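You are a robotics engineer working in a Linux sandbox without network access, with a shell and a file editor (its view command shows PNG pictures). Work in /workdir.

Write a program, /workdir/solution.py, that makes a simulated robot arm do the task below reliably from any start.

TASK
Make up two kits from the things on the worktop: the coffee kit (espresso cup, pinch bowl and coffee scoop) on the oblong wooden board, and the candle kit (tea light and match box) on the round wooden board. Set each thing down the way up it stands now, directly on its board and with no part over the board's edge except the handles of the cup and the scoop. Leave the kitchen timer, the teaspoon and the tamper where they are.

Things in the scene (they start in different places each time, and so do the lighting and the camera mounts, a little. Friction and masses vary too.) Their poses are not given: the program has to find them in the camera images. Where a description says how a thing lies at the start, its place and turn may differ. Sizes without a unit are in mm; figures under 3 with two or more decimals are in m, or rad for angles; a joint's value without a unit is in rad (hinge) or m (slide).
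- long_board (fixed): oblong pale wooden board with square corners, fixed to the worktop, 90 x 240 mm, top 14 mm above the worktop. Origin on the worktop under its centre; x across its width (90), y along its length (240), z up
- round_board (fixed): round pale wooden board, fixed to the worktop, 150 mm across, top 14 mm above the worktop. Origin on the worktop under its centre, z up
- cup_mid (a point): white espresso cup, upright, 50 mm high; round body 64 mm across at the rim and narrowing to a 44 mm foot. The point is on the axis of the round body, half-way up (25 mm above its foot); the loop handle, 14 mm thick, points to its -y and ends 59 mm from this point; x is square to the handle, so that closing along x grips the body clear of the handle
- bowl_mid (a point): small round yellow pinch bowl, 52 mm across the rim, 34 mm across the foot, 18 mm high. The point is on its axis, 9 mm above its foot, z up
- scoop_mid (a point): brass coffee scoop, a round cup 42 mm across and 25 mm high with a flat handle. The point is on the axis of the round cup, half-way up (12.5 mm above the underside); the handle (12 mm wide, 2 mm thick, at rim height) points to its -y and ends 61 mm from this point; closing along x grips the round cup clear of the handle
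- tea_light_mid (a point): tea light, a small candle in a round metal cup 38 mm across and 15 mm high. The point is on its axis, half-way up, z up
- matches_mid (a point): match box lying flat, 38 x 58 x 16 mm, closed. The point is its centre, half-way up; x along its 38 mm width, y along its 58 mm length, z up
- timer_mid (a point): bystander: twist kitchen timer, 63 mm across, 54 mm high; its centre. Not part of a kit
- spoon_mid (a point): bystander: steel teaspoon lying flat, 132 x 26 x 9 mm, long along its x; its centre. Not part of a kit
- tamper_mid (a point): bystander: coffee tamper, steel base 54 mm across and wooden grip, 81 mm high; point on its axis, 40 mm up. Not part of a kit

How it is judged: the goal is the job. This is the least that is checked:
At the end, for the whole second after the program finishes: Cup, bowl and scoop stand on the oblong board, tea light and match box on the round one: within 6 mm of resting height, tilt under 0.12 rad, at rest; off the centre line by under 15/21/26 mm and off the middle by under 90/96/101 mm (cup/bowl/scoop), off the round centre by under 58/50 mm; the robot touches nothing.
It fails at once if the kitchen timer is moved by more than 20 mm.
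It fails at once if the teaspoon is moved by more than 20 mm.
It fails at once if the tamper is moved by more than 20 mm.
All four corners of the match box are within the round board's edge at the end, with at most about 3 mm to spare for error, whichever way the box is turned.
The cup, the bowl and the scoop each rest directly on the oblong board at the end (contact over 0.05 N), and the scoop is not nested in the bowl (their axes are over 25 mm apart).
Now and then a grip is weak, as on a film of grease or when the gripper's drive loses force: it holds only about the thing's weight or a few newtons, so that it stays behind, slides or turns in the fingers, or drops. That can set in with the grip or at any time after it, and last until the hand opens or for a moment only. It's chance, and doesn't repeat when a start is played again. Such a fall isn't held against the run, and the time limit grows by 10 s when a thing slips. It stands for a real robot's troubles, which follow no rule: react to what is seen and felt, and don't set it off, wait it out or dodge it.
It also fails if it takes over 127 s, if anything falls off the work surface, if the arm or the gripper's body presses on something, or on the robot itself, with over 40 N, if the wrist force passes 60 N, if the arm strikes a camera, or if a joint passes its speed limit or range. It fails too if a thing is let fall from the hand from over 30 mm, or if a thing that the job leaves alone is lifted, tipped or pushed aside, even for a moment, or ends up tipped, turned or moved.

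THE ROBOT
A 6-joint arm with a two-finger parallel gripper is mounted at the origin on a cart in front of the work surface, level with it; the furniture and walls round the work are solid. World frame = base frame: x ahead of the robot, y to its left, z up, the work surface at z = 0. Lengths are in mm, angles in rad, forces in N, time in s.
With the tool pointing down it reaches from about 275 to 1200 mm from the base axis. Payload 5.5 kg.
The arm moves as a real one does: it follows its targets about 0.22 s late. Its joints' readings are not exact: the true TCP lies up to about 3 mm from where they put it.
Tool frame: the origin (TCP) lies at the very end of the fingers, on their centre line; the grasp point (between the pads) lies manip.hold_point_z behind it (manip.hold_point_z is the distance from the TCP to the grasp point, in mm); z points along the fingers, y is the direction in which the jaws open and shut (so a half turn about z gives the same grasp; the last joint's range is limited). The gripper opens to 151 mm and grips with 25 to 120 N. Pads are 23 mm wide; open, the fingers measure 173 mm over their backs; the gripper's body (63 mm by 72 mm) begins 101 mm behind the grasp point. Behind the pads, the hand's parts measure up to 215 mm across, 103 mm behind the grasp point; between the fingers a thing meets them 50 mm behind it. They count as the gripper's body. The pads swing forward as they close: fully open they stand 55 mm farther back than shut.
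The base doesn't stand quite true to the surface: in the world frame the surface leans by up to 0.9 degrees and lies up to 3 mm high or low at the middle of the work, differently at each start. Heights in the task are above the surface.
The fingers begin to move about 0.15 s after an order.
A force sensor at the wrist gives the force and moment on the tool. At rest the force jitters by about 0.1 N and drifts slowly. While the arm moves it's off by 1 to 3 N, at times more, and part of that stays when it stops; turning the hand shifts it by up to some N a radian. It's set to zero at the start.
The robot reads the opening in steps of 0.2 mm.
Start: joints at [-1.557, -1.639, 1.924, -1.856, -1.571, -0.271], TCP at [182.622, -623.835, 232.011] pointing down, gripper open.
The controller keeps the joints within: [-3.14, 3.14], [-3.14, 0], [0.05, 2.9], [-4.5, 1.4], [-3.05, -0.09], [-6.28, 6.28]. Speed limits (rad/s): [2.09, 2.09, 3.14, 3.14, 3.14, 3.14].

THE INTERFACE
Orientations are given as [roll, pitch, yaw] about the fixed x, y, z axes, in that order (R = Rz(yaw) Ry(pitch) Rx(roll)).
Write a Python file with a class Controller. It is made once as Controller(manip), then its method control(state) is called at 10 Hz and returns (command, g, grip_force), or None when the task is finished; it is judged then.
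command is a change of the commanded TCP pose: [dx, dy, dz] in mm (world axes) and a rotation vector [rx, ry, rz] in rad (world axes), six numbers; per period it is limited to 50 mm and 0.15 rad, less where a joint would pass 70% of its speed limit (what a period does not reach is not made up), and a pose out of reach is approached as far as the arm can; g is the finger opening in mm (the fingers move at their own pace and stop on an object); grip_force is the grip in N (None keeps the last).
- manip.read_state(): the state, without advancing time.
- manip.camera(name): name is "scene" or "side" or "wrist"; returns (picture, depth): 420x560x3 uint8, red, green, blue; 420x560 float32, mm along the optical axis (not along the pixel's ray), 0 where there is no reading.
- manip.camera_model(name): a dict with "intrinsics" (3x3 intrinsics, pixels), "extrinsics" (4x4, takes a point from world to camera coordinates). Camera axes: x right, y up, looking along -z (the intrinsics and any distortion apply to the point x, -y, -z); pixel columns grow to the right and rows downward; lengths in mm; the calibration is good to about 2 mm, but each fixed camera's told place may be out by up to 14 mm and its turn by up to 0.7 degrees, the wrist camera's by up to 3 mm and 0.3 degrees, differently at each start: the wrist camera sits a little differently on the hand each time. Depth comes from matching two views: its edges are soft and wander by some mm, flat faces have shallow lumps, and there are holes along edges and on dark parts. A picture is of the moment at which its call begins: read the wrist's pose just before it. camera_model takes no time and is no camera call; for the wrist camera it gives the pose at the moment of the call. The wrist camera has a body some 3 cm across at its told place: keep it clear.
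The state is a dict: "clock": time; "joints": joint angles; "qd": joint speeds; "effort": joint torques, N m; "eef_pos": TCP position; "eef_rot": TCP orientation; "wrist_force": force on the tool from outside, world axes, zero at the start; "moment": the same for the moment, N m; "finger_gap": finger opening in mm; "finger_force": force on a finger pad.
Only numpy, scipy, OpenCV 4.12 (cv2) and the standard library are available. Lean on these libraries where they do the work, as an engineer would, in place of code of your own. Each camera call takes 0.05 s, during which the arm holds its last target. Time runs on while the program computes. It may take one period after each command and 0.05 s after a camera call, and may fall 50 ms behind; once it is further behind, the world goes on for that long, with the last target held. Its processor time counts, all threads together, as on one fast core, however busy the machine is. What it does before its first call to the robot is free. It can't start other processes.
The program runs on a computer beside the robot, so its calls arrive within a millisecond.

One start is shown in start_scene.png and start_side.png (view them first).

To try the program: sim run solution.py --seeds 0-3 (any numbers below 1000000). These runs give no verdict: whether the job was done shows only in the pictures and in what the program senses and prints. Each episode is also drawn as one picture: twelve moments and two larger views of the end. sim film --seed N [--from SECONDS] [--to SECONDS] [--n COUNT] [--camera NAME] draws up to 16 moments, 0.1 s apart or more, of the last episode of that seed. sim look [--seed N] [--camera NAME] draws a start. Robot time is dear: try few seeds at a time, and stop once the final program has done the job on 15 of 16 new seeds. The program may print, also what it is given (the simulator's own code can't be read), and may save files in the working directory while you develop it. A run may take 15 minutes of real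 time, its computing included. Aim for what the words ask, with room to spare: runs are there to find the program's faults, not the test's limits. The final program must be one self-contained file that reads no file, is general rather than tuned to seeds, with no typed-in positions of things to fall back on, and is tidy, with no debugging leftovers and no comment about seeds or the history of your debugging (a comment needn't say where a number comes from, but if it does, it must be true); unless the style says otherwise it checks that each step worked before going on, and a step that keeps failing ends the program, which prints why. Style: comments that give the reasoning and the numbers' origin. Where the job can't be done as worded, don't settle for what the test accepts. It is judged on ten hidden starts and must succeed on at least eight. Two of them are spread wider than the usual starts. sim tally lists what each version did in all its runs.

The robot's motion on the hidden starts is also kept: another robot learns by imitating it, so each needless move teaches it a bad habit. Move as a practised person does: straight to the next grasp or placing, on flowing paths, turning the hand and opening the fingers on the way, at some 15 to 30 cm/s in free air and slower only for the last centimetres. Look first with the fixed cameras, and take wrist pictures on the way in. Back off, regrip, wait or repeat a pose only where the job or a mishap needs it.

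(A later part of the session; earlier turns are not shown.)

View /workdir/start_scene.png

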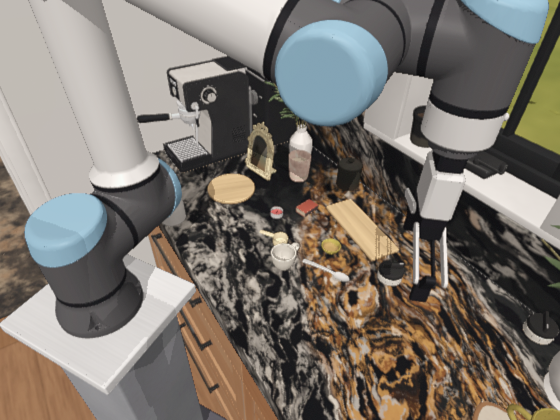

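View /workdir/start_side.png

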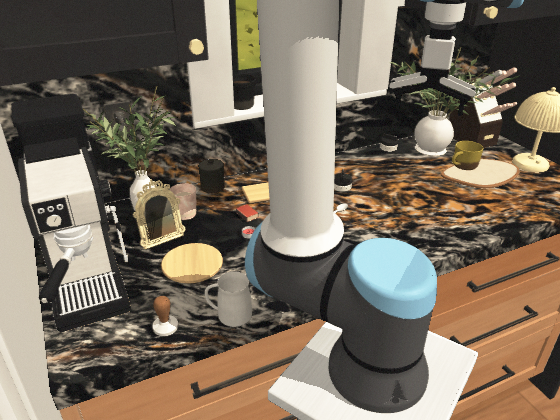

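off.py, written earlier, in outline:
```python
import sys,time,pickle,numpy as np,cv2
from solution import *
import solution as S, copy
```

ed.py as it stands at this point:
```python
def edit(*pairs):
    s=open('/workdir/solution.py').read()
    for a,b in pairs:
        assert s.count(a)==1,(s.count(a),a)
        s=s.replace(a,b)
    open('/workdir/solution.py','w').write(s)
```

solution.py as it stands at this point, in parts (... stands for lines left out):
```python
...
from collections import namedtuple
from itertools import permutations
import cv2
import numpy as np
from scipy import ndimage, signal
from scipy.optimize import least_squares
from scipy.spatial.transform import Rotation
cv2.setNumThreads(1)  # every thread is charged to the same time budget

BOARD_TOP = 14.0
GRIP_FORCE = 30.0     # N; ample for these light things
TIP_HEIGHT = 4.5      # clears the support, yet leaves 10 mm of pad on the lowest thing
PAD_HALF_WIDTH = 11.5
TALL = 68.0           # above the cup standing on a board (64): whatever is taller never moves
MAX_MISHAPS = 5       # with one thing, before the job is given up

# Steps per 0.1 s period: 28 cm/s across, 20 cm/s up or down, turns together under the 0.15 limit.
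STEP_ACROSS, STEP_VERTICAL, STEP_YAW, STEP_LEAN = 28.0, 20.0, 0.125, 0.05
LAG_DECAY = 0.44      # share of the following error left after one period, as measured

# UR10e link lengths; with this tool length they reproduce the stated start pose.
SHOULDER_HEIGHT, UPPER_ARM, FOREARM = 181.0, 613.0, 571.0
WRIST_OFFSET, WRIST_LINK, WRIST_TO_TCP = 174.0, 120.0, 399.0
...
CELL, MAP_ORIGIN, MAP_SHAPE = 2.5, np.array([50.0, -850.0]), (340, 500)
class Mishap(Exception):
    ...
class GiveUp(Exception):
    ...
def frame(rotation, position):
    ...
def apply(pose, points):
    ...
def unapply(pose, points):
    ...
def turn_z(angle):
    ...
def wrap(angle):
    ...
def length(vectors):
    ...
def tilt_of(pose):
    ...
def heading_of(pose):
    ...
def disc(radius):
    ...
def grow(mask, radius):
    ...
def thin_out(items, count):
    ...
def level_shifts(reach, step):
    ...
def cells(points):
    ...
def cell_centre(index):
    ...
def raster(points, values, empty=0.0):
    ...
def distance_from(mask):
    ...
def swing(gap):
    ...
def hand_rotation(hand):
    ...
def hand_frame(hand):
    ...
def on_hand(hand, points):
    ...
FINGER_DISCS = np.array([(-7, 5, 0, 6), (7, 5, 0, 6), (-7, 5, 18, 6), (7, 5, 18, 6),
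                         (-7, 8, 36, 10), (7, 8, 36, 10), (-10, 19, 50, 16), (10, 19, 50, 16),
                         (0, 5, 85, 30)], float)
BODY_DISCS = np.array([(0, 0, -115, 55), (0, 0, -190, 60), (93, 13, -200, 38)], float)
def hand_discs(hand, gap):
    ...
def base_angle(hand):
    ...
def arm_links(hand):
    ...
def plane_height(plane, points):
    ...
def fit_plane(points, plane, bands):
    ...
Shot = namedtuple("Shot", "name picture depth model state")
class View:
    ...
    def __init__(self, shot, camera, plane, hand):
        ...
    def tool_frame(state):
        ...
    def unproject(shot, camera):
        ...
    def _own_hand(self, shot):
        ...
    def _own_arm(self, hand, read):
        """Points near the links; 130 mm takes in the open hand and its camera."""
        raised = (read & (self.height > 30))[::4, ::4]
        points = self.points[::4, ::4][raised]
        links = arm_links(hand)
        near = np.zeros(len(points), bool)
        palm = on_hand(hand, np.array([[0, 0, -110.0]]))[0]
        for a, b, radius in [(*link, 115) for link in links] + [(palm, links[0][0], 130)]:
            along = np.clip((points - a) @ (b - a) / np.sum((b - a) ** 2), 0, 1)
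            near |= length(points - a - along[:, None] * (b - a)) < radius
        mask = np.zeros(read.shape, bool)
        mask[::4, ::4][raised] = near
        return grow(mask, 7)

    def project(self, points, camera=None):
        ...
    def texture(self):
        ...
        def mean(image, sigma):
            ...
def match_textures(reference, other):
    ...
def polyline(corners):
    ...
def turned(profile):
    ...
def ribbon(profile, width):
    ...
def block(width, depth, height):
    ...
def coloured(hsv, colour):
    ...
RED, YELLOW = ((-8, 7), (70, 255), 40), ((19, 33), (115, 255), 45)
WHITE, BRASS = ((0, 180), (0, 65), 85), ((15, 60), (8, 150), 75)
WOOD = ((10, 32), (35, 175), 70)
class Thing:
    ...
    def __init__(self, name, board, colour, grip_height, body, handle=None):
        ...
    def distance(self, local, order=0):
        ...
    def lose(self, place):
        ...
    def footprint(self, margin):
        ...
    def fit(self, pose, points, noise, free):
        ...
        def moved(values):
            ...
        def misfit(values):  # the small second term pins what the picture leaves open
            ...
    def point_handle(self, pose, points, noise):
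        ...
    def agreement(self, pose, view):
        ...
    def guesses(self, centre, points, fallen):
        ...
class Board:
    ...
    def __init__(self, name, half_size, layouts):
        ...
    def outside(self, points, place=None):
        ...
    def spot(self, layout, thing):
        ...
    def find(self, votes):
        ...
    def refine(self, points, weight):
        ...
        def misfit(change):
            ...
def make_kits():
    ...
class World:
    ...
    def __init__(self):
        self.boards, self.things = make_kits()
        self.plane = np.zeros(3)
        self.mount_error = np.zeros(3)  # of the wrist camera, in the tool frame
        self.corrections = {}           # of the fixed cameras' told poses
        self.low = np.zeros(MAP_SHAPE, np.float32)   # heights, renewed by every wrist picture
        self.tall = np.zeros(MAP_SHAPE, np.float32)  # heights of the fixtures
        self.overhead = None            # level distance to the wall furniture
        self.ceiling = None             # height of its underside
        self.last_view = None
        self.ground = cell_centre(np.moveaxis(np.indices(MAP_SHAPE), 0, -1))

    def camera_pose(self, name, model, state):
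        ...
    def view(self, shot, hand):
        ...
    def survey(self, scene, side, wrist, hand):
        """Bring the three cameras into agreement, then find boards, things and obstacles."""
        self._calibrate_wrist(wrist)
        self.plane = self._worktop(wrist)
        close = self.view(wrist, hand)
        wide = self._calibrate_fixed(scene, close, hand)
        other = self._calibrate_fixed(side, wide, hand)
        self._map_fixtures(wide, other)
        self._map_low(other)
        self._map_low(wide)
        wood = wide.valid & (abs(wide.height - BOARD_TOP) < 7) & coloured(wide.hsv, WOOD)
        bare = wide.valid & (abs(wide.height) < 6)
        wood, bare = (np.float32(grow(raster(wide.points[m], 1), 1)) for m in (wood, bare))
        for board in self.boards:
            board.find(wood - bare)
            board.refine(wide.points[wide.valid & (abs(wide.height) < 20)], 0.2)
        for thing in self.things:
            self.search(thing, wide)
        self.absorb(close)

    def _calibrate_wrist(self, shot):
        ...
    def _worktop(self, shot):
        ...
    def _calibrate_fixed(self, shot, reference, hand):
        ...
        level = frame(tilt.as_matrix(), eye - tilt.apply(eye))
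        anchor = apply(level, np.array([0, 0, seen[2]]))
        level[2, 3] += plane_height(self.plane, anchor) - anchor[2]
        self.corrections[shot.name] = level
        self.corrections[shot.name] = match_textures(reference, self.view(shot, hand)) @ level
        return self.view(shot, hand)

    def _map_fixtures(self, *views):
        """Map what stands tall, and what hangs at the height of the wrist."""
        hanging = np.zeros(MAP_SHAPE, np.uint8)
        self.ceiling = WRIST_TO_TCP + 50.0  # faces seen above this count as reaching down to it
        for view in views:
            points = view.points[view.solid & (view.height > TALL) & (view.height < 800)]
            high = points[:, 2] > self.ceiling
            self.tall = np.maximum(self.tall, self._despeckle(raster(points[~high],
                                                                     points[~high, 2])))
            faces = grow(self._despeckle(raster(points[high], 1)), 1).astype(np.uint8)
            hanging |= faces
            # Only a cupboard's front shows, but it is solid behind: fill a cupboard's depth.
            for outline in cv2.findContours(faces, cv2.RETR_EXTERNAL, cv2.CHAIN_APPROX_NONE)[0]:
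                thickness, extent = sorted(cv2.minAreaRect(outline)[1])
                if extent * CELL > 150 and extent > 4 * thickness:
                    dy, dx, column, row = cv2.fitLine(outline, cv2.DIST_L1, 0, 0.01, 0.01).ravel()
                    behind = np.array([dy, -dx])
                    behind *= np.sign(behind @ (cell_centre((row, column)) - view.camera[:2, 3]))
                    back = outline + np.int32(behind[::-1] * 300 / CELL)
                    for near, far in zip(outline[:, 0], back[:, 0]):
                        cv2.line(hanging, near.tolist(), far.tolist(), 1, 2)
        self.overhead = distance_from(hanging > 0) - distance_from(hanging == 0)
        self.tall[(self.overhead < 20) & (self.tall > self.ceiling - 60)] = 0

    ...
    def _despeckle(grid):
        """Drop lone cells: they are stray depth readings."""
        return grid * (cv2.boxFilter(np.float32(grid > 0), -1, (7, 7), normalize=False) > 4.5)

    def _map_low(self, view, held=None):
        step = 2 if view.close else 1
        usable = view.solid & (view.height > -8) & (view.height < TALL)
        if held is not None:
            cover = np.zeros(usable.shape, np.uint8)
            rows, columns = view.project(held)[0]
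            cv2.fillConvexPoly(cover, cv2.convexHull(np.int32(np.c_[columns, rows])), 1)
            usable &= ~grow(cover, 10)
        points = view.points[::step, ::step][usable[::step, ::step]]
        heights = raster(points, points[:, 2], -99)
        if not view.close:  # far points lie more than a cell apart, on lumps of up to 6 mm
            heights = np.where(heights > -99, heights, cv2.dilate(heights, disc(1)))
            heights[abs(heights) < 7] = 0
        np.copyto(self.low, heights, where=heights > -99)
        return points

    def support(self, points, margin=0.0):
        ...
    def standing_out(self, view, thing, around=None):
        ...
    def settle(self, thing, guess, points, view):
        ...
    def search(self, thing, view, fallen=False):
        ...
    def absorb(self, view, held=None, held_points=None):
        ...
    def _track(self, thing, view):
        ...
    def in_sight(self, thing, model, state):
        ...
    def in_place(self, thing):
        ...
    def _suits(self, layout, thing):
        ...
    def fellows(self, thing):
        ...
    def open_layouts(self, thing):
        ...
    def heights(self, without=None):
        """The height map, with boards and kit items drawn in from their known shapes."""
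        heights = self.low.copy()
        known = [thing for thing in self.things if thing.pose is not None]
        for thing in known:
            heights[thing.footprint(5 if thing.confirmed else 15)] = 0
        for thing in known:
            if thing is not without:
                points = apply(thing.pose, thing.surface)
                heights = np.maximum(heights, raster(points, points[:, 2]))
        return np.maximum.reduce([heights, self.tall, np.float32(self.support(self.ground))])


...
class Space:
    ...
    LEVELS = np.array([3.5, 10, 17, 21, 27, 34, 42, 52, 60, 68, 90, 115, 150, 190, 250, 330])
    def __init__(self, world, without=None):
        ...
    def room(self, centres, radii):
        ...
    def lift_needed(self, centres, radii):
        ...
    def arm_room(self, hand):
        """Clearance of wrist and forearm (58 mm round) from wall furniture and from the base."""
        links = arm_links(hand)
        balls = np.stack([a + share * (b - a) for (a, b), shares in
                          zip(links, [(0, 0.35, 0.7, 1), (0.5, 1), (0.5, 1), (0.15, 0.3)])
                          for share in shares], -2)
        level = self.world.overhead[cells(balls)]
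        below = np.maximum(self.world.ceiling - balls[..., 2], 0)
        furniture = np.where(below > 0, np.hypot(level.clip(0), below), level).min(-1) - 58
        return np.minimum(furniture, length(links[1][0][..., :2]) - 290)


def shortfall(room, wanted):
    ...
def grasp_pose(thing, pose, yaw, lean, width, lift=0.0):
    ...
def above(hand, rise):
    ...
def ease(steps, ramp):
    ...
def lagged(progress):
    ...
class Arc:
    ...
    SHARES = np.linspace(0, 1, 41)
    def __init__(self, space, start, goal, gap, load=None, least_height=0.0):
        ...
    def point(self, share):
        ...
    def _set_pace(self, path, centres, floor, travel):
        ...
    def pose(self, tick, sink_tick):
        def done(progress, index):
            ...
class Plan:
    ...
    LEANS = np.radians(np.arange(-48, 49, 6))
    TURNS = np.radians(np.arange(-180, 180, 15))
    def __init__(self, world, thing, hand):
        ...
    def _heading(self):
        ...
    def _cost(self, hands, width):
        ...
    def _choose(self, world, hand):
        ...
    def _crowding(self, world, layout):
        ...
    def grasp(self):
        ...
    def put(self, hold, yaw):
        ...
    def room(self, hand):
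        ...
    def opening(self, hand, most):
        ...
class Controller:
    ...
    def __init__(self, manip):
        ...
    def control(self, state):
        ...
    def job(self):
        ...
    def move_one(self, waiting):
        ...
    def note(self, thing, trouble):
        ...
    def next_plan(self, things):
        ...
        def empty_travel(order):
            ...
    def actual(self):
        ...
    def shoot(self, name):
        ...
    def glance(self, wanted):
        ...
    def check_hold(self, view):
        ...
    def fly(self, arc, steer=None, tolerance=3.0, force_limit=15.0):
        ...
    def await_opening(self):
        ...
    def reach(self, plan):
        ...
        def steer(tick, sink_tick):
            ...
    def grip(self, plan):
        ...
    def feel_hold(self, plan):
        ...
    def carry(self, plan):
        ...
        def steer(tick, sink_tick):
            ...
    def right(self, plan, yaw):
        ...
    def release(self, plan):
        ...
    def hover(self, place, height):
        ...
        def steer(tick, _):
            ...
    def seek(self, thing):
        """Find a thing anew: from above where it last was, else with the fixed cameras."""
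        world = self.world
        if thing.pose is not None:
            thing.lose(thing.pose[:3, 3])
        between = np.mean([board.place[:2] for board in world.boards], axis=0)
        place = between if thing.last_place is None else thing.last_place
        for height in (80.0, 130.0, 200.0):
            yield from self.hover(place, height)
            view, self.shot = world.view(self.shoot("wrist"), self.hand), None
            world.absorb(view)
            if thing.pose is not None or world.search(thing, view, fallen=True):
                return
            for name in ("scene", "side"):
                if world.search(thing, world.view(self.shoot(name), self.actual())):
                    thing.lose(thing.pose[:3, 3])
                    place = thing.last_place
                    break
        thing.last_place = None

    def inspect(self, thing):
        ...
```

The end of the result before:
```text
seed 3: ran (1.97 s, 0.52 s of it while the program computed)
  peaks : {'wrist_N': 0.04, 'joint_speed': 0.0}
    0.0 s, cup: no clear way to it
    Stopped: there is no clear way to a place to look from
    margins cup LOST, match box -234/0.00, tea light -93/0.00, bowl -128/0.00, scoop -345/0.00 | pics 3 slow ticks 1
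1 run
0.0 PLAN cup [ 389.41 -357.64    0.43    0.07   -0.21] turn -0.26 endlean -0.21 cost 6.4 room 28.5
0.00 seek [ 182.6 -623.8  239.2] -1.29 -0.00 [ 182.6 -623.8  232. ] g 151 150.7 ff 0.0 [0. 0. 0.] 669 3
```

```bash
cd /workdir; cat > maps.py <<'E'
from off import *
w0=World();out=[]
for s in range(12):
    pics,_=pickle.load(open(f'data/probe{s}.pkl','rb'));sh=[Shot(*p) for p in pics]
    w=copy.deepcopy(w0);st=sh[0].state;hand=np.r_[st['eef_pos'],st['eef_rot'][2],0]
    w.survey(*sh[:3],hand)
    a=cv2.applyColorMap((np.sqrt(w.heights().clip(0,450)/450)*255).astype('u1'),cv2.COLORMAP_TURBO)
    a[w.overhead<0]=a[w.overhead<0]//2+127
    out.append(a[::-1,::-1])
cv2.imwrite('a.png',np.vstack([np.hstack(out[i:i+4]) for i in range(0,12,4)]))
E
python3 maps.py
```

View /workdir/a.png

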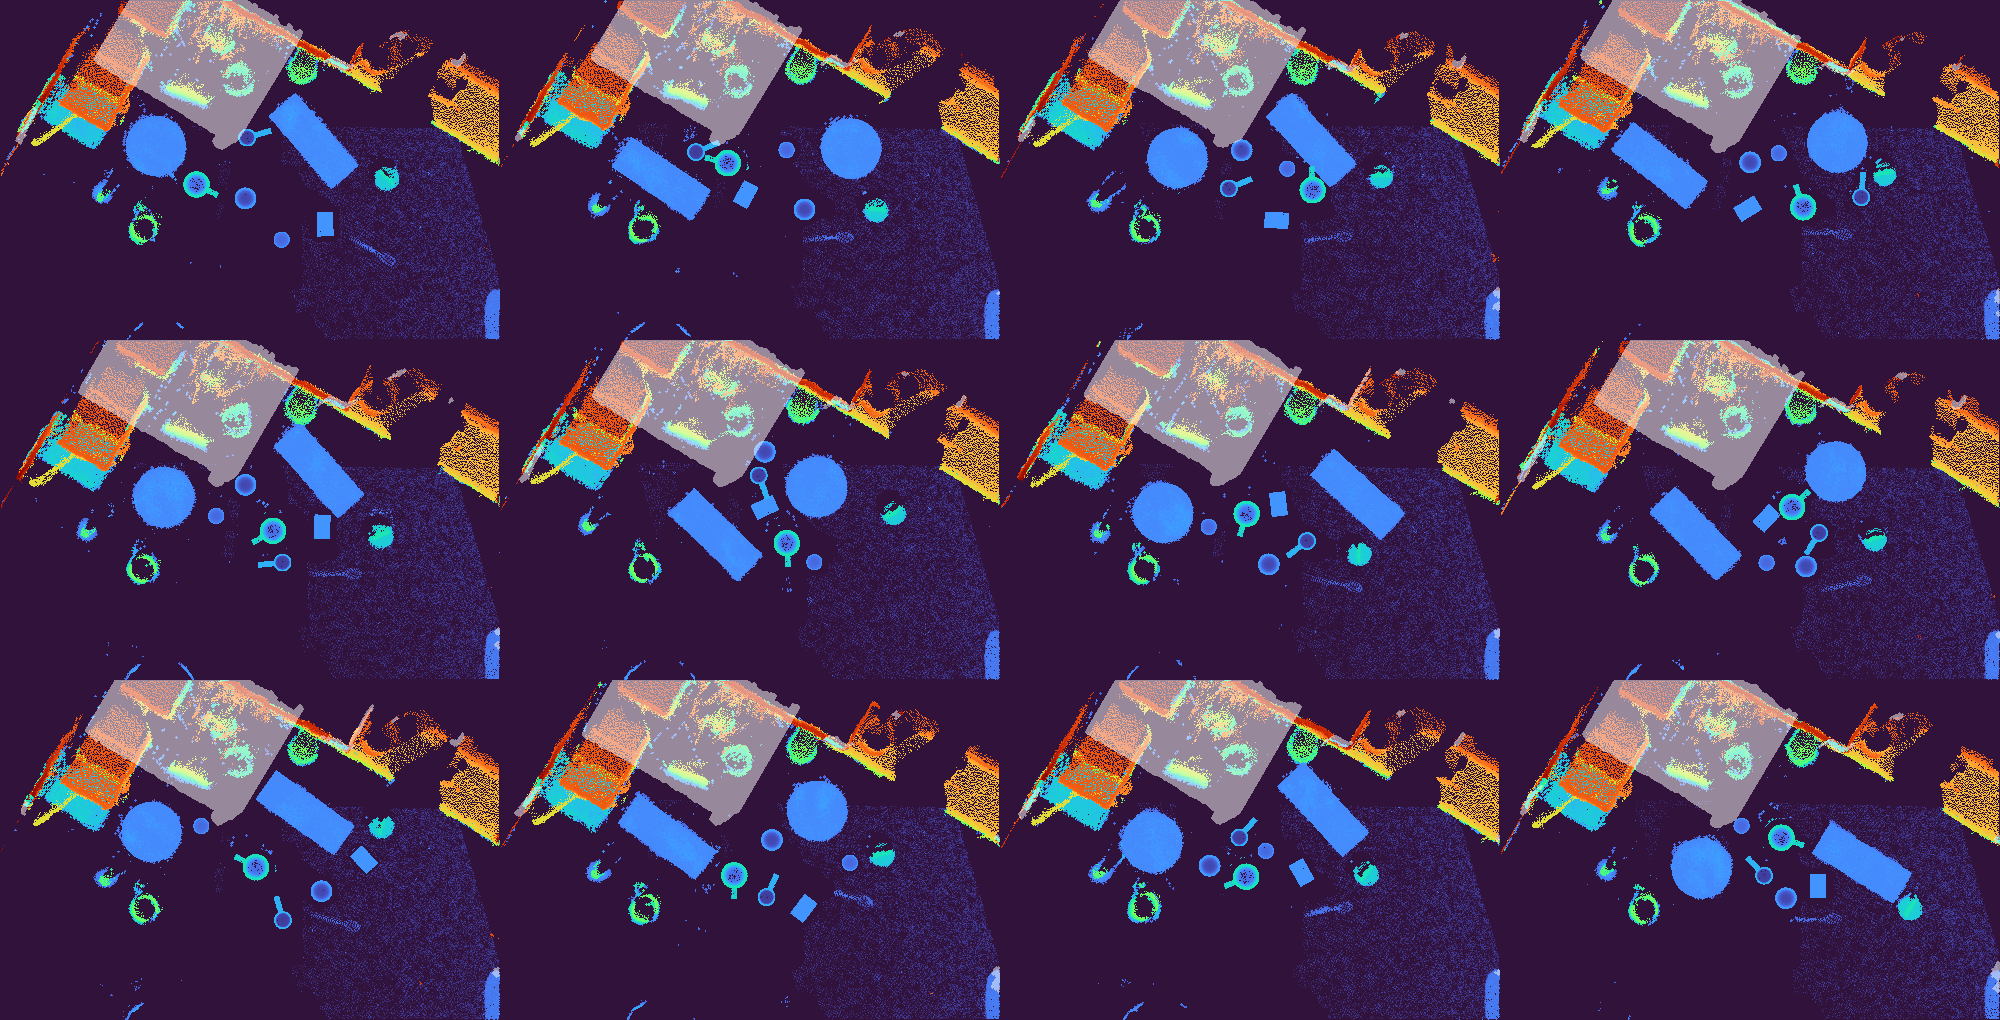

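```bash
cd /workdir; python3 - <<'E'
from ed import edit
edit(('''            points = view.points[view.solid & (view.height > TALL) & (view.height < 800)]
''','''            patches = ndimage.label(view.solid & (view.height > 20))[0]
            sizable = (np.bincount(patches.ravel()) > 25)[patches] & (patches > 0)
            points = view.points[sizable & (view.height > TALL) & (view.height < 800)]
'''),
('130 mm takes in','160 mm takes in'),('(palm, links[0][0], 130)','(palm, links[0][0], 160)'),
('raised = (read & (self.height > 30))','raised = (read & (self.height > min(TALL, hand[2] - 10)))'),
('''        hanging = np.zeros(MAP_SHAPE, np.uint8)
        self.ceiling = WRIST_TO_TCP + 50.0  # faces seen above this count as reaching down to it
''','''        hanging = np.uint8(self.overhead < 0)
'''),
('''        self.overhead = None            # level distance to the wall furniture
        self.ceiling = None             # height of its underside
''','''        self.overhead = np.ones(MAP_SHAPE)           # level distance to the wall furniture
'''),
('points[:, 2] > self.ceiling','points[:, 2] > OVERHEAD'),('self.tall > self.ceiling - 60','self.tall > OVERHEAD - 60'),('self.world.ceiling','OVERHEAD'),
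('MAX_MISHAPS = 5 ','OVERHEAD = 450.0      # top of the wrist with the fingers down: anything above this is in its way\nMAX_MISHAPS = 5 '),
('self._map_fixtures(wide','self.map_fixtures(wide'),('def _map_fixtures','def map_fixtures'),
('''        heights = raster(points, points[:, 2], -99)
''','''        smooth = cv2.medianBlur(view.height.copy(), 3)[::step, ::step][usable[::step, ::step]]
        heights = raster(points, np.minimum(points[:, 2], smooth), -99)
'''),
('''fallen=True):
                return
''','''fallen=True):
                if tilt_of(thing.pose) > 0.5:  # leaning far may take the wrist where it hid the room
                    world.map_fixtures(world.view(self.shoot("scene"), self.actual()))
                return
'''))
E
cat > dry.py <<'E'
from off import *
c=Controller(None);w0=c.world
for s in range(24):
    pics,_=pickle.load(open(f'data/probe{s}.pkl','rb'));sh=[Shot(*p) for p in pics]
    w=c.world=copy.deepcopy(w0);st=sh[0].state;c.hand=np.r_[st['eef_pos'],st['eef_rot'][2],0]
    w.survey(*sh[:3],c.hand);o=[]
    for k in range(6):
        todo=[t for t in w.things if not w.in_place(t)]
        if not todo:break
        t0=time.process_time();p=c.next_plan(todo)
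        if p is None:o.append('NOPLAN '+str([t.name for t in todo]));break
        g=p.grasp();t=p.thing;a=Arc(Space(w),c.hand,g,p.opening(g,10),least_height=g[2]+t.height+25);t0=time.process_time()-t0
        hold=np.linalg.inv(hand_frame(g))@t.pose;u=p.put(hold,g[3]+p.turn);b=Arc(p.space,g,u,p.width,apply(hold,t.samples[:60]),u[2]+20)
        o.append('%s y%+.0f/%+.0f l%+.0f r%.0f/%.0f a%.0f/%.0f h%.0f/%.0f%s %.2f'%(t.name[:3],np.degrees(g[3]-c.hand[3]),np.degrees(p.turn),np.degrees(p.lean),p.room(g),p.room(u),min(99,p.space.arm_room(above(g,60.))),min(99,p.space.arm_room(above(u,60.))),a.cruise,b.cruise,'' if a.safe else ' UNSAFE',t0))
        w.low[t.footprint(15)]=0;t.pose=hand_frame(u)@hold;t.confirmed=True;c.hand=u
    print(s,' | '.join(o))
E
OMP_NUM_THREADS=1 python3 dry.py
```

```text
0 mat y-15/-30 l+0 r48/24 a99/36 h232/65 0.13 | cup y+2/+0 l+0 r34/95 a46/99 h73/32 0.07 | tea y-1/+15 l+0 r30/13 a99/52 h77/39 0.07 | bow y-17/+0 l+0 r72/21 a76/56 h43/34 0.07 | NOPLAN ['scoop']
1 bow y+33/+75 l+0 r39/19 a99/92 h232/41 0.10 | mat y+27/+30 l+0 r19/17 a79/99 h56/33 0.21 | tea y-4/-45 l+0 r20/16 a50/99 h43/36 0.08 | sco y+41/-15 l+12 r8/29 a38/99 h63/70 0.14 | NOPLAN ['cup']
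2 mat y-18/-45 l+0 r52/13 a99/36 h232/43 0.14 | bow y+4/+0 l+12 r41/21 a40/99 h46/37 0.08 | tea y+52/-30 l+0 r14/13 a73/33 h45/43 0.08 | sco y+30/+0 l+12 r41/18 a59/36 h54/38 0.08 | NOPLAN ['cup']
3 cup y-87/-15 l+6 r19/17 a99/87 h232/33 0.14 | bow y+11/+0 l+6 r19/21 a36/83 h75/35 0.09 | tea y-2/-45 l+0 r39/17 a34/96 h43/36 0.19 | NOPLAN ['match box', 'scoop']
4 sco y+4/+0 l+0 r11/78 a99/99 h232/63 0.09 | mat y+67/-45 l-12 r17/17 a99/99 h52/40 0.14 | bow y+47/+0 l-12 r30/21 a37/99 h46/37 0.11 | cup y-30/+60 l-6 r10/15 a99/39 h74/42 0.11 | NOPLAN ['tea light']
5 tea y-1/+0 l+0 r16/27 a99/84 h232/65 0.10 | cup y+63/+0 l+0 r17/67 a99/32 h73/32 0.08 | bow y+15/+30 l-18 r13/15 a27/82 h76/45 0.16 | NOPLAN ['match box', 'scoop']
6 sco y+6/+0 l+0 r49/40 a99/89 h232/36 0.13 | mat y-16/+0 l+0 r36/6 a64/67 h40/65 0.13 | cup y+51/+0 l+0 r24/36 a34/99 h73/32 0.11 | NOPLAN ['tea light', 'bowl']
7 bow y+45/+0 l+0 r19/37 a99/69 h232/36 0.07 | tea y-3/+0 l+0 r34/21 a99/81 h43/68 0.09 | cup y-44/+0 l-6 r12/15 a65/90 h74/47 0.10 | sco y+29/+0 l+0 r58/13 a99/96 h77/36 0.14 | NOPLAN ['match box']
8 sco y+74/+0 l-12 r47/34 a88/31 h232/65 0.08 | cup y-88/-90 l+12 r12/16 a99/99 h75/48 0.07 | mat y+40/+0 l+0 r30/37 a99/38 h78/45 0.15 | NOPLAN ['tea light', 'bowl']
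9 mat y-53/+45 l+0 r47/24 a99/57 h232/33 0.11 | sco y+43/+30 l-12 r25/12 a76/99 h54/70 0.15 | NOPLAN ['cup', 'tea light', 'bowl']
10 mat y+13/+60 l-12 r45/17 a99/96 h232/43 0.11 | sco y-40/+0 l-12 r17/48 a34/99 h54/38 0.15 | NOPLAN ['cup', 'tea light', 'bowl']
11 bow y-3/+0 l+0 r17/25 a99/99 h232/34 0.08 | mat y-14/+15 l-12 r17/10 a99/93 h43/43 0.19 | cup y-49/+0 l+0 r8/46 a53/99 h73/46 0.16 | NOPLAN ['tea light', 'scoop']
12 tea y-77/+0 l+0 r14/74 a99/66 h232/36 0.13 | mat y+3/+0 l+6 r20/36 a99/47 h41/48 0.14 | NOPLAN ['cup', 'bowl', 'scoop']
13 tea y-1/+0 l+0 r60/16 a99/95 h232/36 0.09 | bow y-1/+30 l+0 r30/21 a99/37 h43/66 0.11 | sco y-58/+0 l+0 r37/25 a99/46 h60/68 0.14 | NOPLAN ['cup', 'match box']
14 tea y-3/+0 l+0 r37/40 a99/99 h232/36 0.09 | mat y+70/+30 l-18 r25/15 a38/99 h44/38 0.07 | cup y-75/-60 l+0 r23/17 a97/33 h73/33 0.16 | sco y-83/+75 l+18 r12/8 a99/26 h78/40 0.11 | NOPLAN ['bowl']
15 tea y+30/+0 l+0 r13/33 a99/66 h232/54 0.10 | cup y+29/+0 l-12 r12/57 a40/81 h75/41 0.07 | sco y-74/+15 l+18 r16/17 a32/99 h78/40 0.07 | NOPLAN ['match box', 'bowl']
16 tea y+0/+0 l+0 r24/18 a99/99 h232/68 0.14 | cup y-12/+0 l+0 r12/19 a99/36 h73/33 0.12 | NOPLAN ['match box', 'bowl', 'scoop']
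17 tea y-1/+0 l+0 r32/17 a99/99 h232/36 0.09 | bow y-0/+0 l+0 r20/30 a73/54 h58/34 0.07 | mat y-31/-15 l+0 r103/9 a99/99 h40/47 0.07 | sco y+27/+0 l+30 r10/18 a53/99 h64/42 0.10 | NOPLAN ['cup']
18 sco y-73/+0 l+6 r23/14 a99/33 h232/69 0.08 | bow y-4/+0 l+0 r24/33 a36/25 h43/62 0.08 | cup y+81/-150 l+0 r24/13 a99/38 h73/33 0.07 | mat y+21/-45 l+6 r85/23 a25/99 h72/34 0.12 | tea y+5/+30 l+0 r34/13 a99/99 h43/50 0.07
19 bow y-17/-30 l+0 r25/19 a99/56 h232/35 0.09 | tea y-46/+0 l+12 r13/24 a22/99 h63/39 0.12 | cup y+37/-30 l+12 r7/32 a35/54 h75/35 0.16 | sco y-19/+60 l+0 r10/26 a99/58 h79/79 0.12 | NOPLAN ['match box']
20 mat y+32/+60 l+0 r15/8 a99/94 h232/34 0.14 | sco y+5/-45 l+0 r34/81 a99/98 h52/36 0.13 | bow y+7/+0 l+0 r24/15 a99/39 h47/56 0.08 | cup y-23/+30 l-6 r12/19 a37/30 h74/50 0.08 | NOPLAN ['tea light']
21 cup y+72/+0 l+0 r13/67 a99/99 h232/32 0.08 | tea y+3/+0 l+0 r45/29 a35/29 h77/43 0.10 | mat y-25/+30 l+0 r24/12 a68/84 h43/43 0.07 | bow y+12/+15 l+0 r38/22 a99/99 h43/34 0.11 | NOPLAN ['scoop']
22 bow y-28/+0 l+0 r21/16 a99/99 h232/66 0.14 | tea y-6/+0 l+0 r24/54 a26/65 h61/36 0.22 | NOPLAN ['cup', 'match box', 'scoop']
23 tea y-2/+0 l+0 r28/64 a99/70 h232/36 0.09 | cup y-2/+0 l+0 r29/47 a75/99 h73/32 0.13 | mat y+19/-60 l+6 r35/27 a99/51 h72/48 0.08 | bow y-2/+0 l+0 r16/15 a35/99 h43/35 0.12 | sco y+40/-75 l-6 r6/18 a27/49 h53/38 0.08
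```

```bash
cd /workdir; cat > d2.py <<'E'
from off import *
c=Controller(None);w0=c.world;out=[]
for s in (12,10,9,6):
    pics,_=pickle.load(open(f'data/probe{s}.pkl','rb'));sh=[Shot(*p) for p in pics]
    w=c.world=copy.deepcopy(w0);st=sh[0].state;c.hand=np.r_[st['eef_pos'],st['eef_rot'][2],0]
    w.survey(*sh[:3],c.hand)
    for t in w.things:
        p=Plan(w,t,c.hand);print(s,t.name,t.confirmed,t.pose[:3,3],p.workable,getattr(p,'cost',None))
        if hasattr(p,'cost'):
            g=p.grasp();hold=np.linalg.inv(hand_frame(g))@t.pose;u=p.put(hold,g[3]+p.turn);b=Arc(p.space,g,u,p.width,apply(hold,t.samples[:60]))
            print('   ',g,u,p.width,b.cruise,b.bow,p.space.arm_room(above(b.point(b.SHARES),b.cruise)).min(),p.room(g))
    h=w.heights();h[h<3.5]=0
    a=cv2.applyColorMap((np.sqrt(h.clip(0,150)/150)*255).astype('u1'),cv2.COLORMAP_TURBO)
    a[w.overhead<0]=a[w.overhead<0]//2+127
    out.append(cv2.resize(a[::-1,::-1],None,fx=2,fy=2,interpolation=0))
cv2.imwrite('a.png',np.vstack([np.hstack(out[:2]),np.hstack(out[2:])]))
E
python3 d2.py
```

View /workdir/a.png

```text
12 cup False [ 455.02 -147.27    0.  ] False None
12 match box False [ 342.45 -291.37    0.  ] True 1.18323262514601
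    [ 342.45 -291.37    2.21   -1.01    0.  ] [ 535.14 -340.35   16.21   -1.01    0.  ] 38.000000000000014 37.21100308193171 [0. 0.] 60.244720574031376 32.445743560791016
12 tea light True [ 421.53 -428.47    0.  ] True 2.8593517838172975
    [ 421.53 -428.47    2.21   -2.63    0.  ] [ 526.66 -348.83   16.21   -2.63    0.  ] 37.99718285910406 33.21134745771013 [-0.  0.] 67.70300429667157 13.976749420166016
12 bowl False [ 405.02 -351.74    0.  ] False None
12 scoop False [ 303.46 -367.55    0.  ] False None
10 cup False [ 408.15 -215.48    0.  ] True 3.053420549708297
    [ 408.15 -215.48   -2.15   -1.15    0.  ] [ 523.12 -457.04   11.85   -1.15    0.  ] 63.861858443850274 41.35131736393292 [0. 0.] 84.79847717285156 4.984498977661133
10 match box False [ 418.68 -354.02    0.  ] True 4.646568092592602
    [ 419.56 -355.57    1.57   -1.05   -0.21] [468.72  19.03  15.57  -0.    -0.21] 58.00000000000001 42.568591572698324 [64.45 -8.46] 47.0 45.437992095947266
10 tea light False [ 472.69 -264.39    0.  ] True 3.000171094778196
    [ 472.69 -264.39    2.21   -1.4     0.  ] [466.35  46.62  16.21  -1.4    0.  ] 38.0 68.21100308193171 [-29.22   6.78] 36.43023681640625 14.9844970703125
10 bowl False [ 435.62 -124.07   -0.  ] False None
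10 scoop False [ 506.03 -198.42    0.  ] True 1.8159039773017789
    [ 508.26 -200.33    4.16   -0.71   -0.21] [ 518.   -465.73   18.16   -0.71   -0.21] 41.89178439508202 35.16122735413107 [0. 0.] 38.11437448660155 16.99224853515625
9 cup False [ 411.63 -185.83    0.  ] True 2.364654325303455
    [ 415.38 -184.82   -0.91   -2.88    0.1 ] [554.4   41.79  13.09  -2.88   0.1 ] 63.84349083732277 34.09379213732579 [-0.  0.] 48.88372802734375 17.976749420166016
9 match box False [ 328.98 -359.72    0.  ] True 3.0631580979458852
    [ 328.98 -359.72   -0.94   -2.22    0.  ] [ 573.26 -365.34   13.06   -1.43    0.  ] 58.00000000000002 30.058701705434757 [0. 0.] 58.852999694712736 46.9534912109375
9 tea light True [ 442.99 -474.88    0.  ] True 2.054204436228016
    [ 442.99 -474.88    2.21   -1.27    0.  ] [ 545.69 -364.76   16.21   -1.27    0.  ] 37.99929570824934 33.211089179210816 [-0.  0.] 75.17023224584196 37.4534912109375
9 bowl False [ 500.01 -279.75    0.  ] False None
9 scoop False [ 357.28 -266.48    0.  ] True 4.076172364917735
    [ 359.55 -268.33    4.21   -0.68   -0.21] [559.46  48.38  18.21  -0.16  -0.21] 41.54713322563832 70.20675367575734 [-0.  0.] 74.58524331076546 24.999996185302734
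6 cup False [ 465.35 -216.73    0.  ] True 1.2846494075053694
    [ 465.35 -216.73   -2.1    -0.57    0.  ] [ 563.85 -439.81   11.9    -0.57    0.  ] 63.66009848393708 28.895149466799637 [0. 0.] 33.400216020082055 23.961246490478516
6 match box False [ 489.8  -296.18    0.  ] True 5.448317864393095
    [ 489.8  -296.18   -0.94   -1.45    0.  ] [494.94  -7.9   13.06  -1.45   0.  ] 58.000000000000014 65.05870170543476 [-62.11  19.18] 47.0 36.47674560546875
6 tea light False [ 432.99 -121.72   -0.  ] True 2.2120993370223125
    [ 432.99 -121.72    2.21   -1.31    0.  ] [506.94  -7.9   16.21  -1.31   0.  ] 37.99929570824935 37.211089179210816 [-0.  0.] 31.38373565673828 21.5
6 bowl False [ 339.11 -272.17    0.  ] False None
6 scoop False [ 397.16 -367.65    0.  ] True 0.7721776317684148
    [ 397.16 -367.65    1.76   -1.18    0.  ] [ 570.6  -432.43   15.76   -1.18    0.  ] 41.54713322563835 32.75580191922653 [0. 0.] 90.50092502676003 49.461238861083984
```

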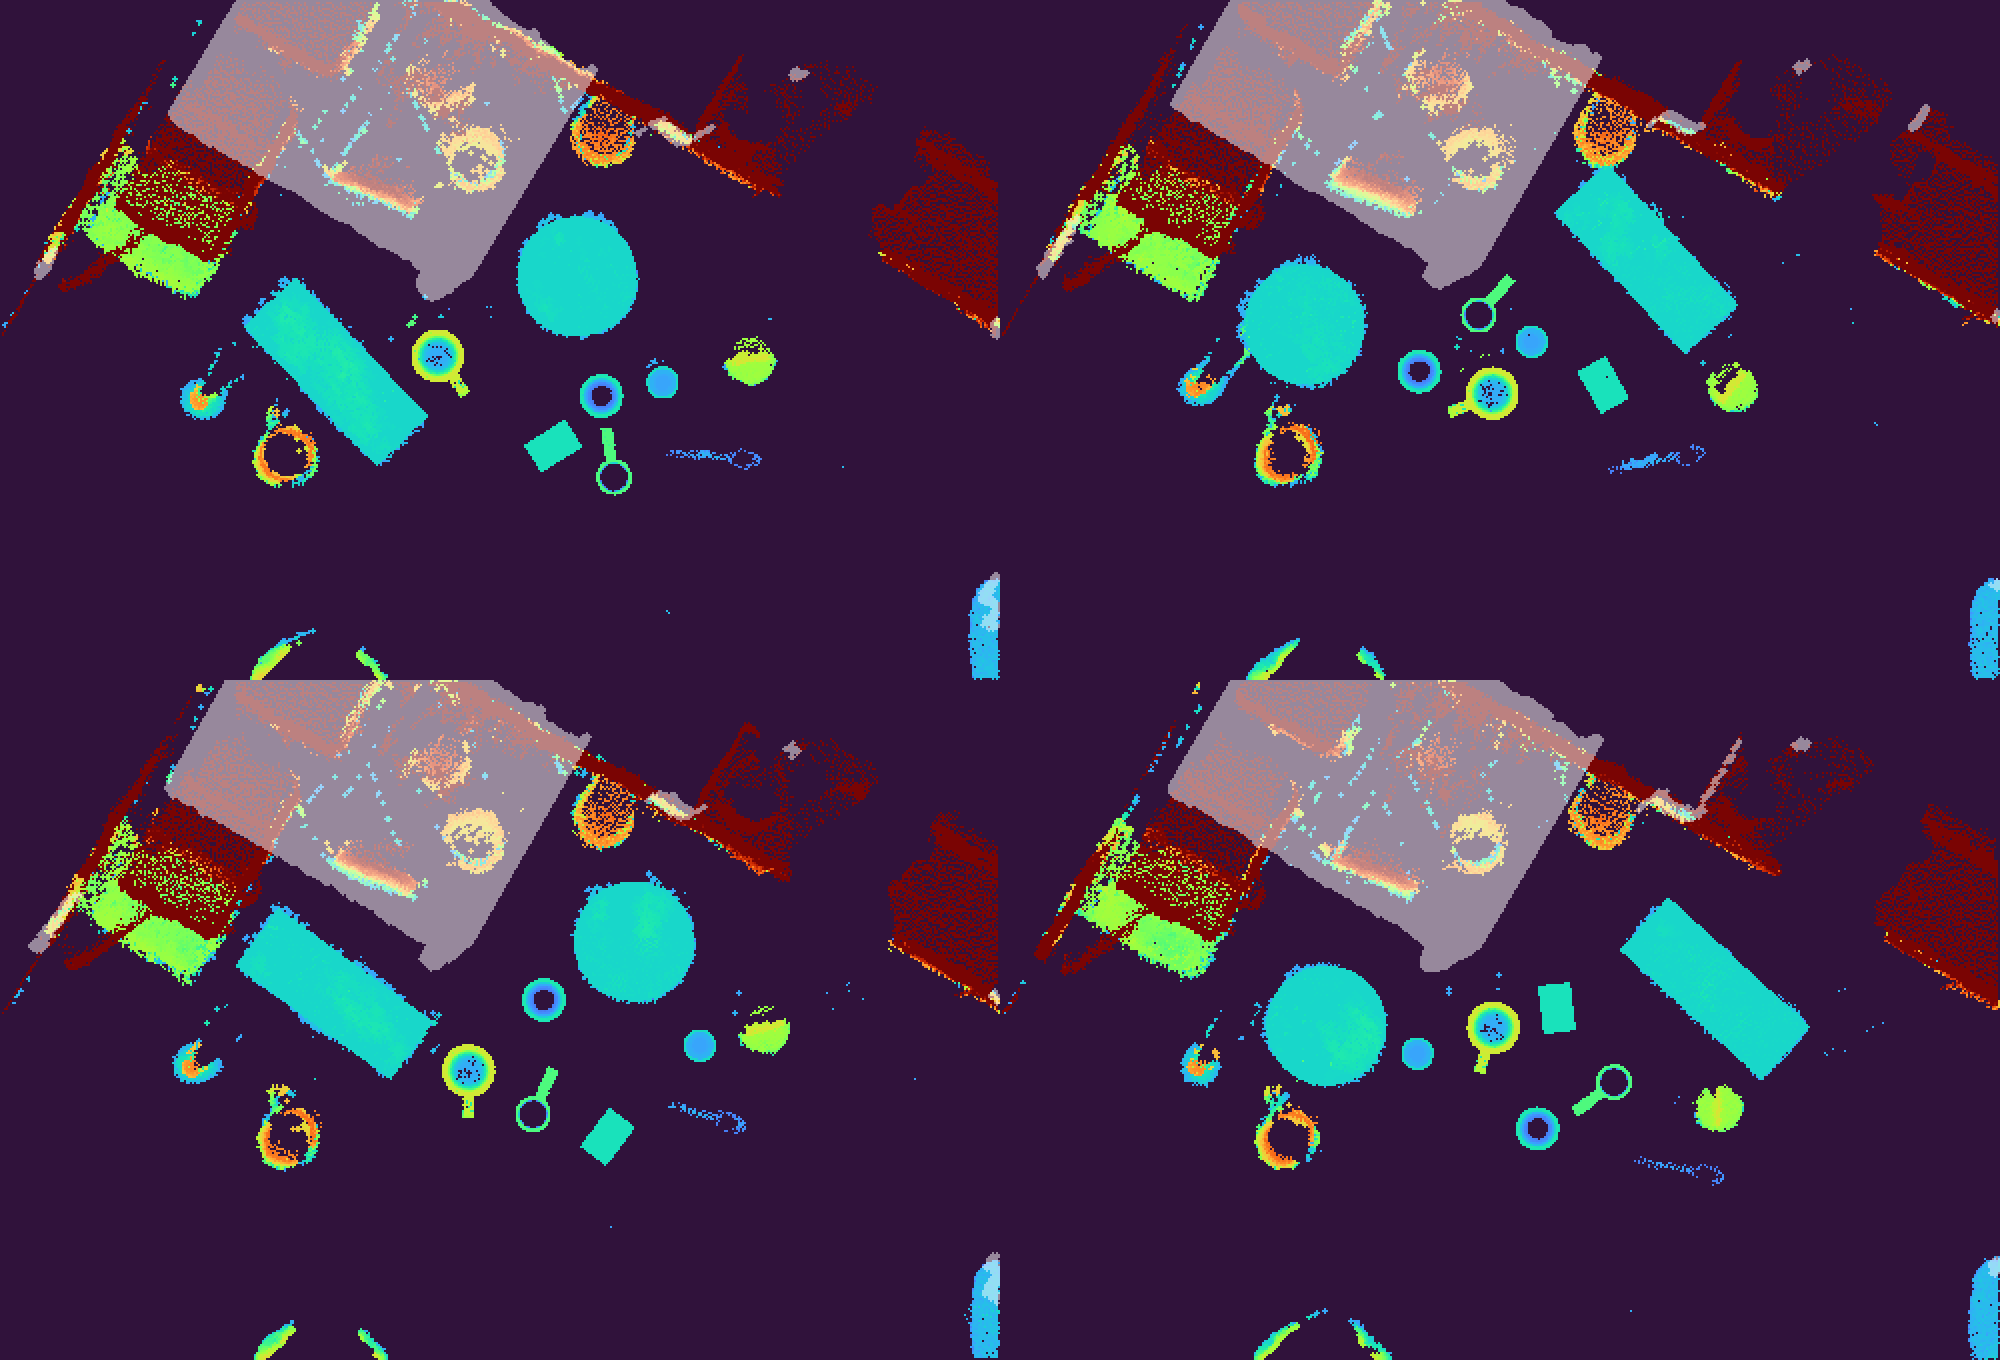

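```bash
cd /workdir; python3 - <<'E'
from ed import edit
edit(('''            heights[thing.footprint(5 if thing.confirmed else 15)] = 0
''','''            heights[thing.footprint(6 if thing.confirmed else 15)] = 0
        boards = np.float32(self.support(self.ground))
        heights[heights < np.where(grow(boards, 3), BOARD_TOP + 8, 3.5)] = 0
        # What is left are the bystanders and fixtures, which get a cell more of berth.
        heights = cv2.dilate(self._despeckle(heights), disc(1))
'''),
('self.tall, np.float32(self.support(self.ground))])','self.tall, boards])'),
('normalize=False) > 4.5)','normalize=False) > 5.5)'),
('''            heights = np.where(heights > -99, heights, cv2.dilate(heights, disc(1)))
''',''),
('# far points lie more than a cell apart, on lumps of up to 6 mm','# from afar the worktop shows lumps of up to 6 mm'),
('''        self._map_low(other)
        self._map_low(wide)
''','''        self._map_low(other)
        self._map_low(wide)
'''))
E
OMP_NUM_THREADS=1 python3 dry.py
```

```text
0 mat y-15/+0 l+0 r51/36 a99/30 h232/65 0.13 | cup y-13/+0 l+0 r36/100 a46/99 h73/32 0.08 | tea y-1/+0 l+0 r85/17 a99/64 h77/50 0.08 | bow y-17/+0 l+0 r96/21 a76/56 h43/34 0.07 | sco y+37/+0 l+18 r49/17 a26/37 h55/39 0.07
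1 bow y+3/+0 l+0 r32/35 a99/92 h232/34 0.08 | cup y-49/+0 l+6 r26/41 a24/99 h74/47 0.07 | sco y+53/+0 l-6 r34/16 a25/99 h77/37 0.07 | mat y+38/+0 l+0 r35/19 a79/99 h51/36 0.10 | tea y-34/-15 l+0 r66/17 a50/99 h43/50 0.07
2 mat y-18/+0 l+0 r52/66 a99/53 h232/43 0.11 | sco y+11/+0 l+0 r40/22 a47/99 h52/68 0.08 | cup y+53/-45 l+12 r21/19 a99/35 h75/34 0.07 | bow y-30/+0 l+12 r55/21 a29/99 h75/37 0.07 | tea y+7/+0 l-6 r18/16 a44/26 h44/51 0.07
3 sco y+54/+0 l+0 r26/70 a99/55 h232/68 0.08 | mat y-39/+0 l+0 r62/45 a95/80 h51/54 0.10 | tea y+12/+0 l+0 r28/13 a34/99 h43/50 0.07 | cup y-99/+0 l+6 r41/18 a99/75 h74/55 0.07 | bow y-4/+0 l+6 r78/17 a40/73 h74/57 0.08
4 sco y+4/+0 l+0 r11/78 a99/99 h232/63 0.07 | mat y+67/+0 l+0 r17/96 a99/32 h51/68 0.11 | tea y-6/+0 l-6 r34/16 a56/99 h43/51 0.07 | bow y+8/+0 l-12 r67/21 a37/99 h46/37 0.07 | cup y-45/+45 l-6 r106/23 a99/29 h74/42 0.06
5 tea y-1/+0 l+0 r16/67 a99/99 h232/36 0.09 | cup y+63/+0 l+0 r32/132 a99/99 h73/32 0.07 | mat y+37/+0 l+0 r12/27 a38/63 h74/40 0.07 | bow y-8/+15 l-18 r14/15 a47/86 h47/45 0.06 | sco y-12/+0 l-12 r43/28 a41/83 h54/38 0.06
6 bow y-1/+0 l+0 r40/90 a99/99 h232/41 0.07 | mat y-8/+0 l+0 r36/57 a64/59 h40/65 0.11 | tea y-7/+0 l+0 r26/26 a46/99 h43/50 0.07 | cup y+73/+15 l+0 r92/21 a34/99 h73/32 0.07 | sco y-35/+0 l+0 r51/13 a99/89 h76/36 0.07
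7 bow y+45/+0 l+0 r19/73 a99/69 h232/36 0.07 | tea y-3/+0 l+0 r34/26 a99/81 h43/68 0.09 | cup y-14/+0 l+0 r22/13 a78/56 h73/46 0.07 | mat y+3/-60 l+0 r85/16 a60/72 h77/50 0.08 | sco y+56/+0 l+0 r59/13 a99/96 h52/36 0.06
8 sco y+74/-15 l+0 r45/61 a99/99 h232/37 0.07 | bow y+1/+15 l+0 r43/16 a99/59 h43/52 0.07 | cup y+46/+0 l-6 r94/21 a99/24 h74/33 0.07 | mat y-5/-15 l+0 r27/17 a99/49 h77/36 0.11 | tea y-33/-30 l-12 r22/14 a34/99 h45/53 0.07
9 mat y+37/+0 l+0 r46/43 a99/94 h232/36 0.10 | tea y-6/+0 l+0 r24/15 a99/41 h43/50 0.07 | bow y+4/+0 l+0 r39/95 a55/50 h43/66 0.07 | sco y-0/+0 l+0 r25/14 a99/35 h60/68 0.07 | cup y+24/-45 l+0 r28/13 a76/44 h73/54 0.07
10 mat y+13/+0 l+0 r46/65 a99/61 h232/65 0.11 | sco y+20/+0 l-12 r21/48 a34/99 h54/38 0.07 | cup y-10/+30 l-6 r32/14 a99/26 h74/33 0.07 | tea y-15/+0 l+0 r93/15 a54/99 h77/50 0.07 | bow y+2/+60 l+0 r41/25 a49/79 h43/34 0.07
11 bow y-3/+0 l+0 r22/106 a99/99 h232/34 0.07 | cup y-18/+0 l+0 r38/27 a53/99 h73/46 0.07 | mat y+4/+0 l+0 r22/71 a99/45 h72/40 0.10 | tea y-9/+0 l+12 r43/32 a32/57 h45/53 0.07 | sco y-23/+0 l+0 r62/38 a97/99 h52/36 0.06
12 sco y+67/-15 l+0 r26/36 a99/93 h232/45 0.07 | mat y-36/+0 l+0 r45/74 a99/59 h51/37 0.10 | tea y-33/-15 l+6 r37/17 a99/33 h43/51 0.07 | bow y+4/+0 l+0 r42/18 a99/86 h43/66 0.07 | cup y-28/-15 l+6 r16/46 a40/94 h74/50 0.07
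13 tea y-1/+0 l+0 r57/72 a99/99 h232/36 0.09 | mat y-76/+15 l+6 r36/37 a42/88 h44/37 0.07 | bow y+0/+0 l+0 r33/70 a99/41 h43/66 0.07 | sco y+2/+0 l+0 r34/38 a99/80 h60/68 0.07 | cup y-72/+15 l+0 r20/17 a99/43 h73/54 0.07
14 tea y-3/+0 l+0 r35/79 a99/99 h232/36 0.09 | mat y-20/+0 l+12 r47/16 a28/74 h46/39 0.07 | bow y+6/+0 l+0 r40/70 a99/44 h43/66 0.07 | cup y+9/+0 l+0 r29/26 a97/52 h73/46 0.07 | sco y-68/+0 l+0 r68/26 a53/35 h76/36 0.07
15 tea y+30/+0 l+0 r15/52 a99/40 h232/63 0.09 | cup y-1/+0 l-12 r27/81 a32/51 h75/36 0.07 | sco y-44/+15 l+18 r14/85 a32/99 h79/39 0.07 | bow y-15/-45 l+0 r43/19 a99/99 h43/45 0.07 | mat y+35/+0 l+0 r122/37 a99/81 h40/47 0.07
16 sco y-38/+0 l+6 r14/80 a99/50 h232/65 0.07 | tea y-7/+0 l+0 r23/59 a99/97 h51/68 0.09 | cup y+18/+0 l+0 r46/19 a99/36 h73/54 0.07 | bow y-34/+0 l+6 r76/42 a24/44 h74/57 0.12 | mat y+55/+15 l+0 r7/15 a37/82 h50/55 0.07
17 tea y-1/+0 l+0 r32/53 a99/99 h232/36 0.09 | bow y-0/+0 l+0 r27/77 a73/54 h58/34 0.07 | mat y-31/+45 l+0 r121/35 a99/99 h40/47 0.07 | cup y-75/+0 l+0 r18/36 a91/53 h73/48 0.07 | sco y+11/+0 l+18 r34/33 a28/99 h76/39 0.07
18 sco y-58/-45 l+0 r24/44 a99/44 h232/68 0.08 | cup y-58/+0 l+0 r24/45 a99/23 h73/54 0.07 | bow y+9/+45 l+6 r32/15 a47/51 h74/57 0.08 | mat y-18/+0 l+6 r83/73 a25/99 h47/34 0.10 | tea y+5/+0 l+0 r33/23 a99/99 h43/50 0.07
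19 bow y-2/+0 l+0 r25/64 a99/59 h232/34 0.07 | cup y-39/+0 l+12 r32/43 a25/27 h75/48 0.07 | tea y-7/+0 l+12 r50/97 a31/99 h78/39 0.09 | mat y+47/-15 l+0 r71/37 a99/87 h44/46 0.07 | sco y-74/+0 l+0 r19/26 a99/93 h52/36 0.06
20 mat y-58/+0 l+0 r35/100 a99/94 h232/36 0.10 | tea y+18/+0 l+0 r17/15 a80/71 h43/50 0.07 | sco y-13/-45 l+0 r28/73 a99/98 h52/36 0.07 | bow y+7/+0 l+0 r70/16 a99/39 h47/56 0.07 | cup y-23/+0 l+6 r45/19 a54/30 h74/33 0.07
21 cup y+42/+0 l+0 r41/60 a99/99 h232/32 0.07 | bow y+35/+15 l+0 r47/19 a99/99 h73/34 0.07 | tea y-2/+0 l+0 r64/50 a35/40 h43/43 0.09 | mat y-40/+0 l+0 r24/16 a68/74 h43/50 0.08 | sco y-35/+0 l+0 r46/13 a67/99 h52/36 0.07
22 sco y-67/-45 l+0 r20/33 a99/88 h232/45 0.07 | mat y+19/+0 l+0 r51/99 a85/70 h61/36 0.10 | tea y-1/+0 l+0 r53/14 a26/99 h43/50 0.07 | bow y+6/+0 l+0 r40/19 a99/97 h43/66 0.07 | cup y-23/+0 l+6 r32/19 a24/99 h74/49 0.07
23 tea y-2/+0 l+0 r28/65 a99/70 h232/36 0.09 | sco y-5/+0 l-6 r42/60 a27/56 h53/69 0.08 | bow y+5/+0 l+0 r47/14 a35/99 h43/52 0.07 | cup y-2/+0 l+0 r32/16 a75/99 h73/41 0.07 | mat y+19/-60 l+6 r32/27 a99/51 h72/48 0.08
```

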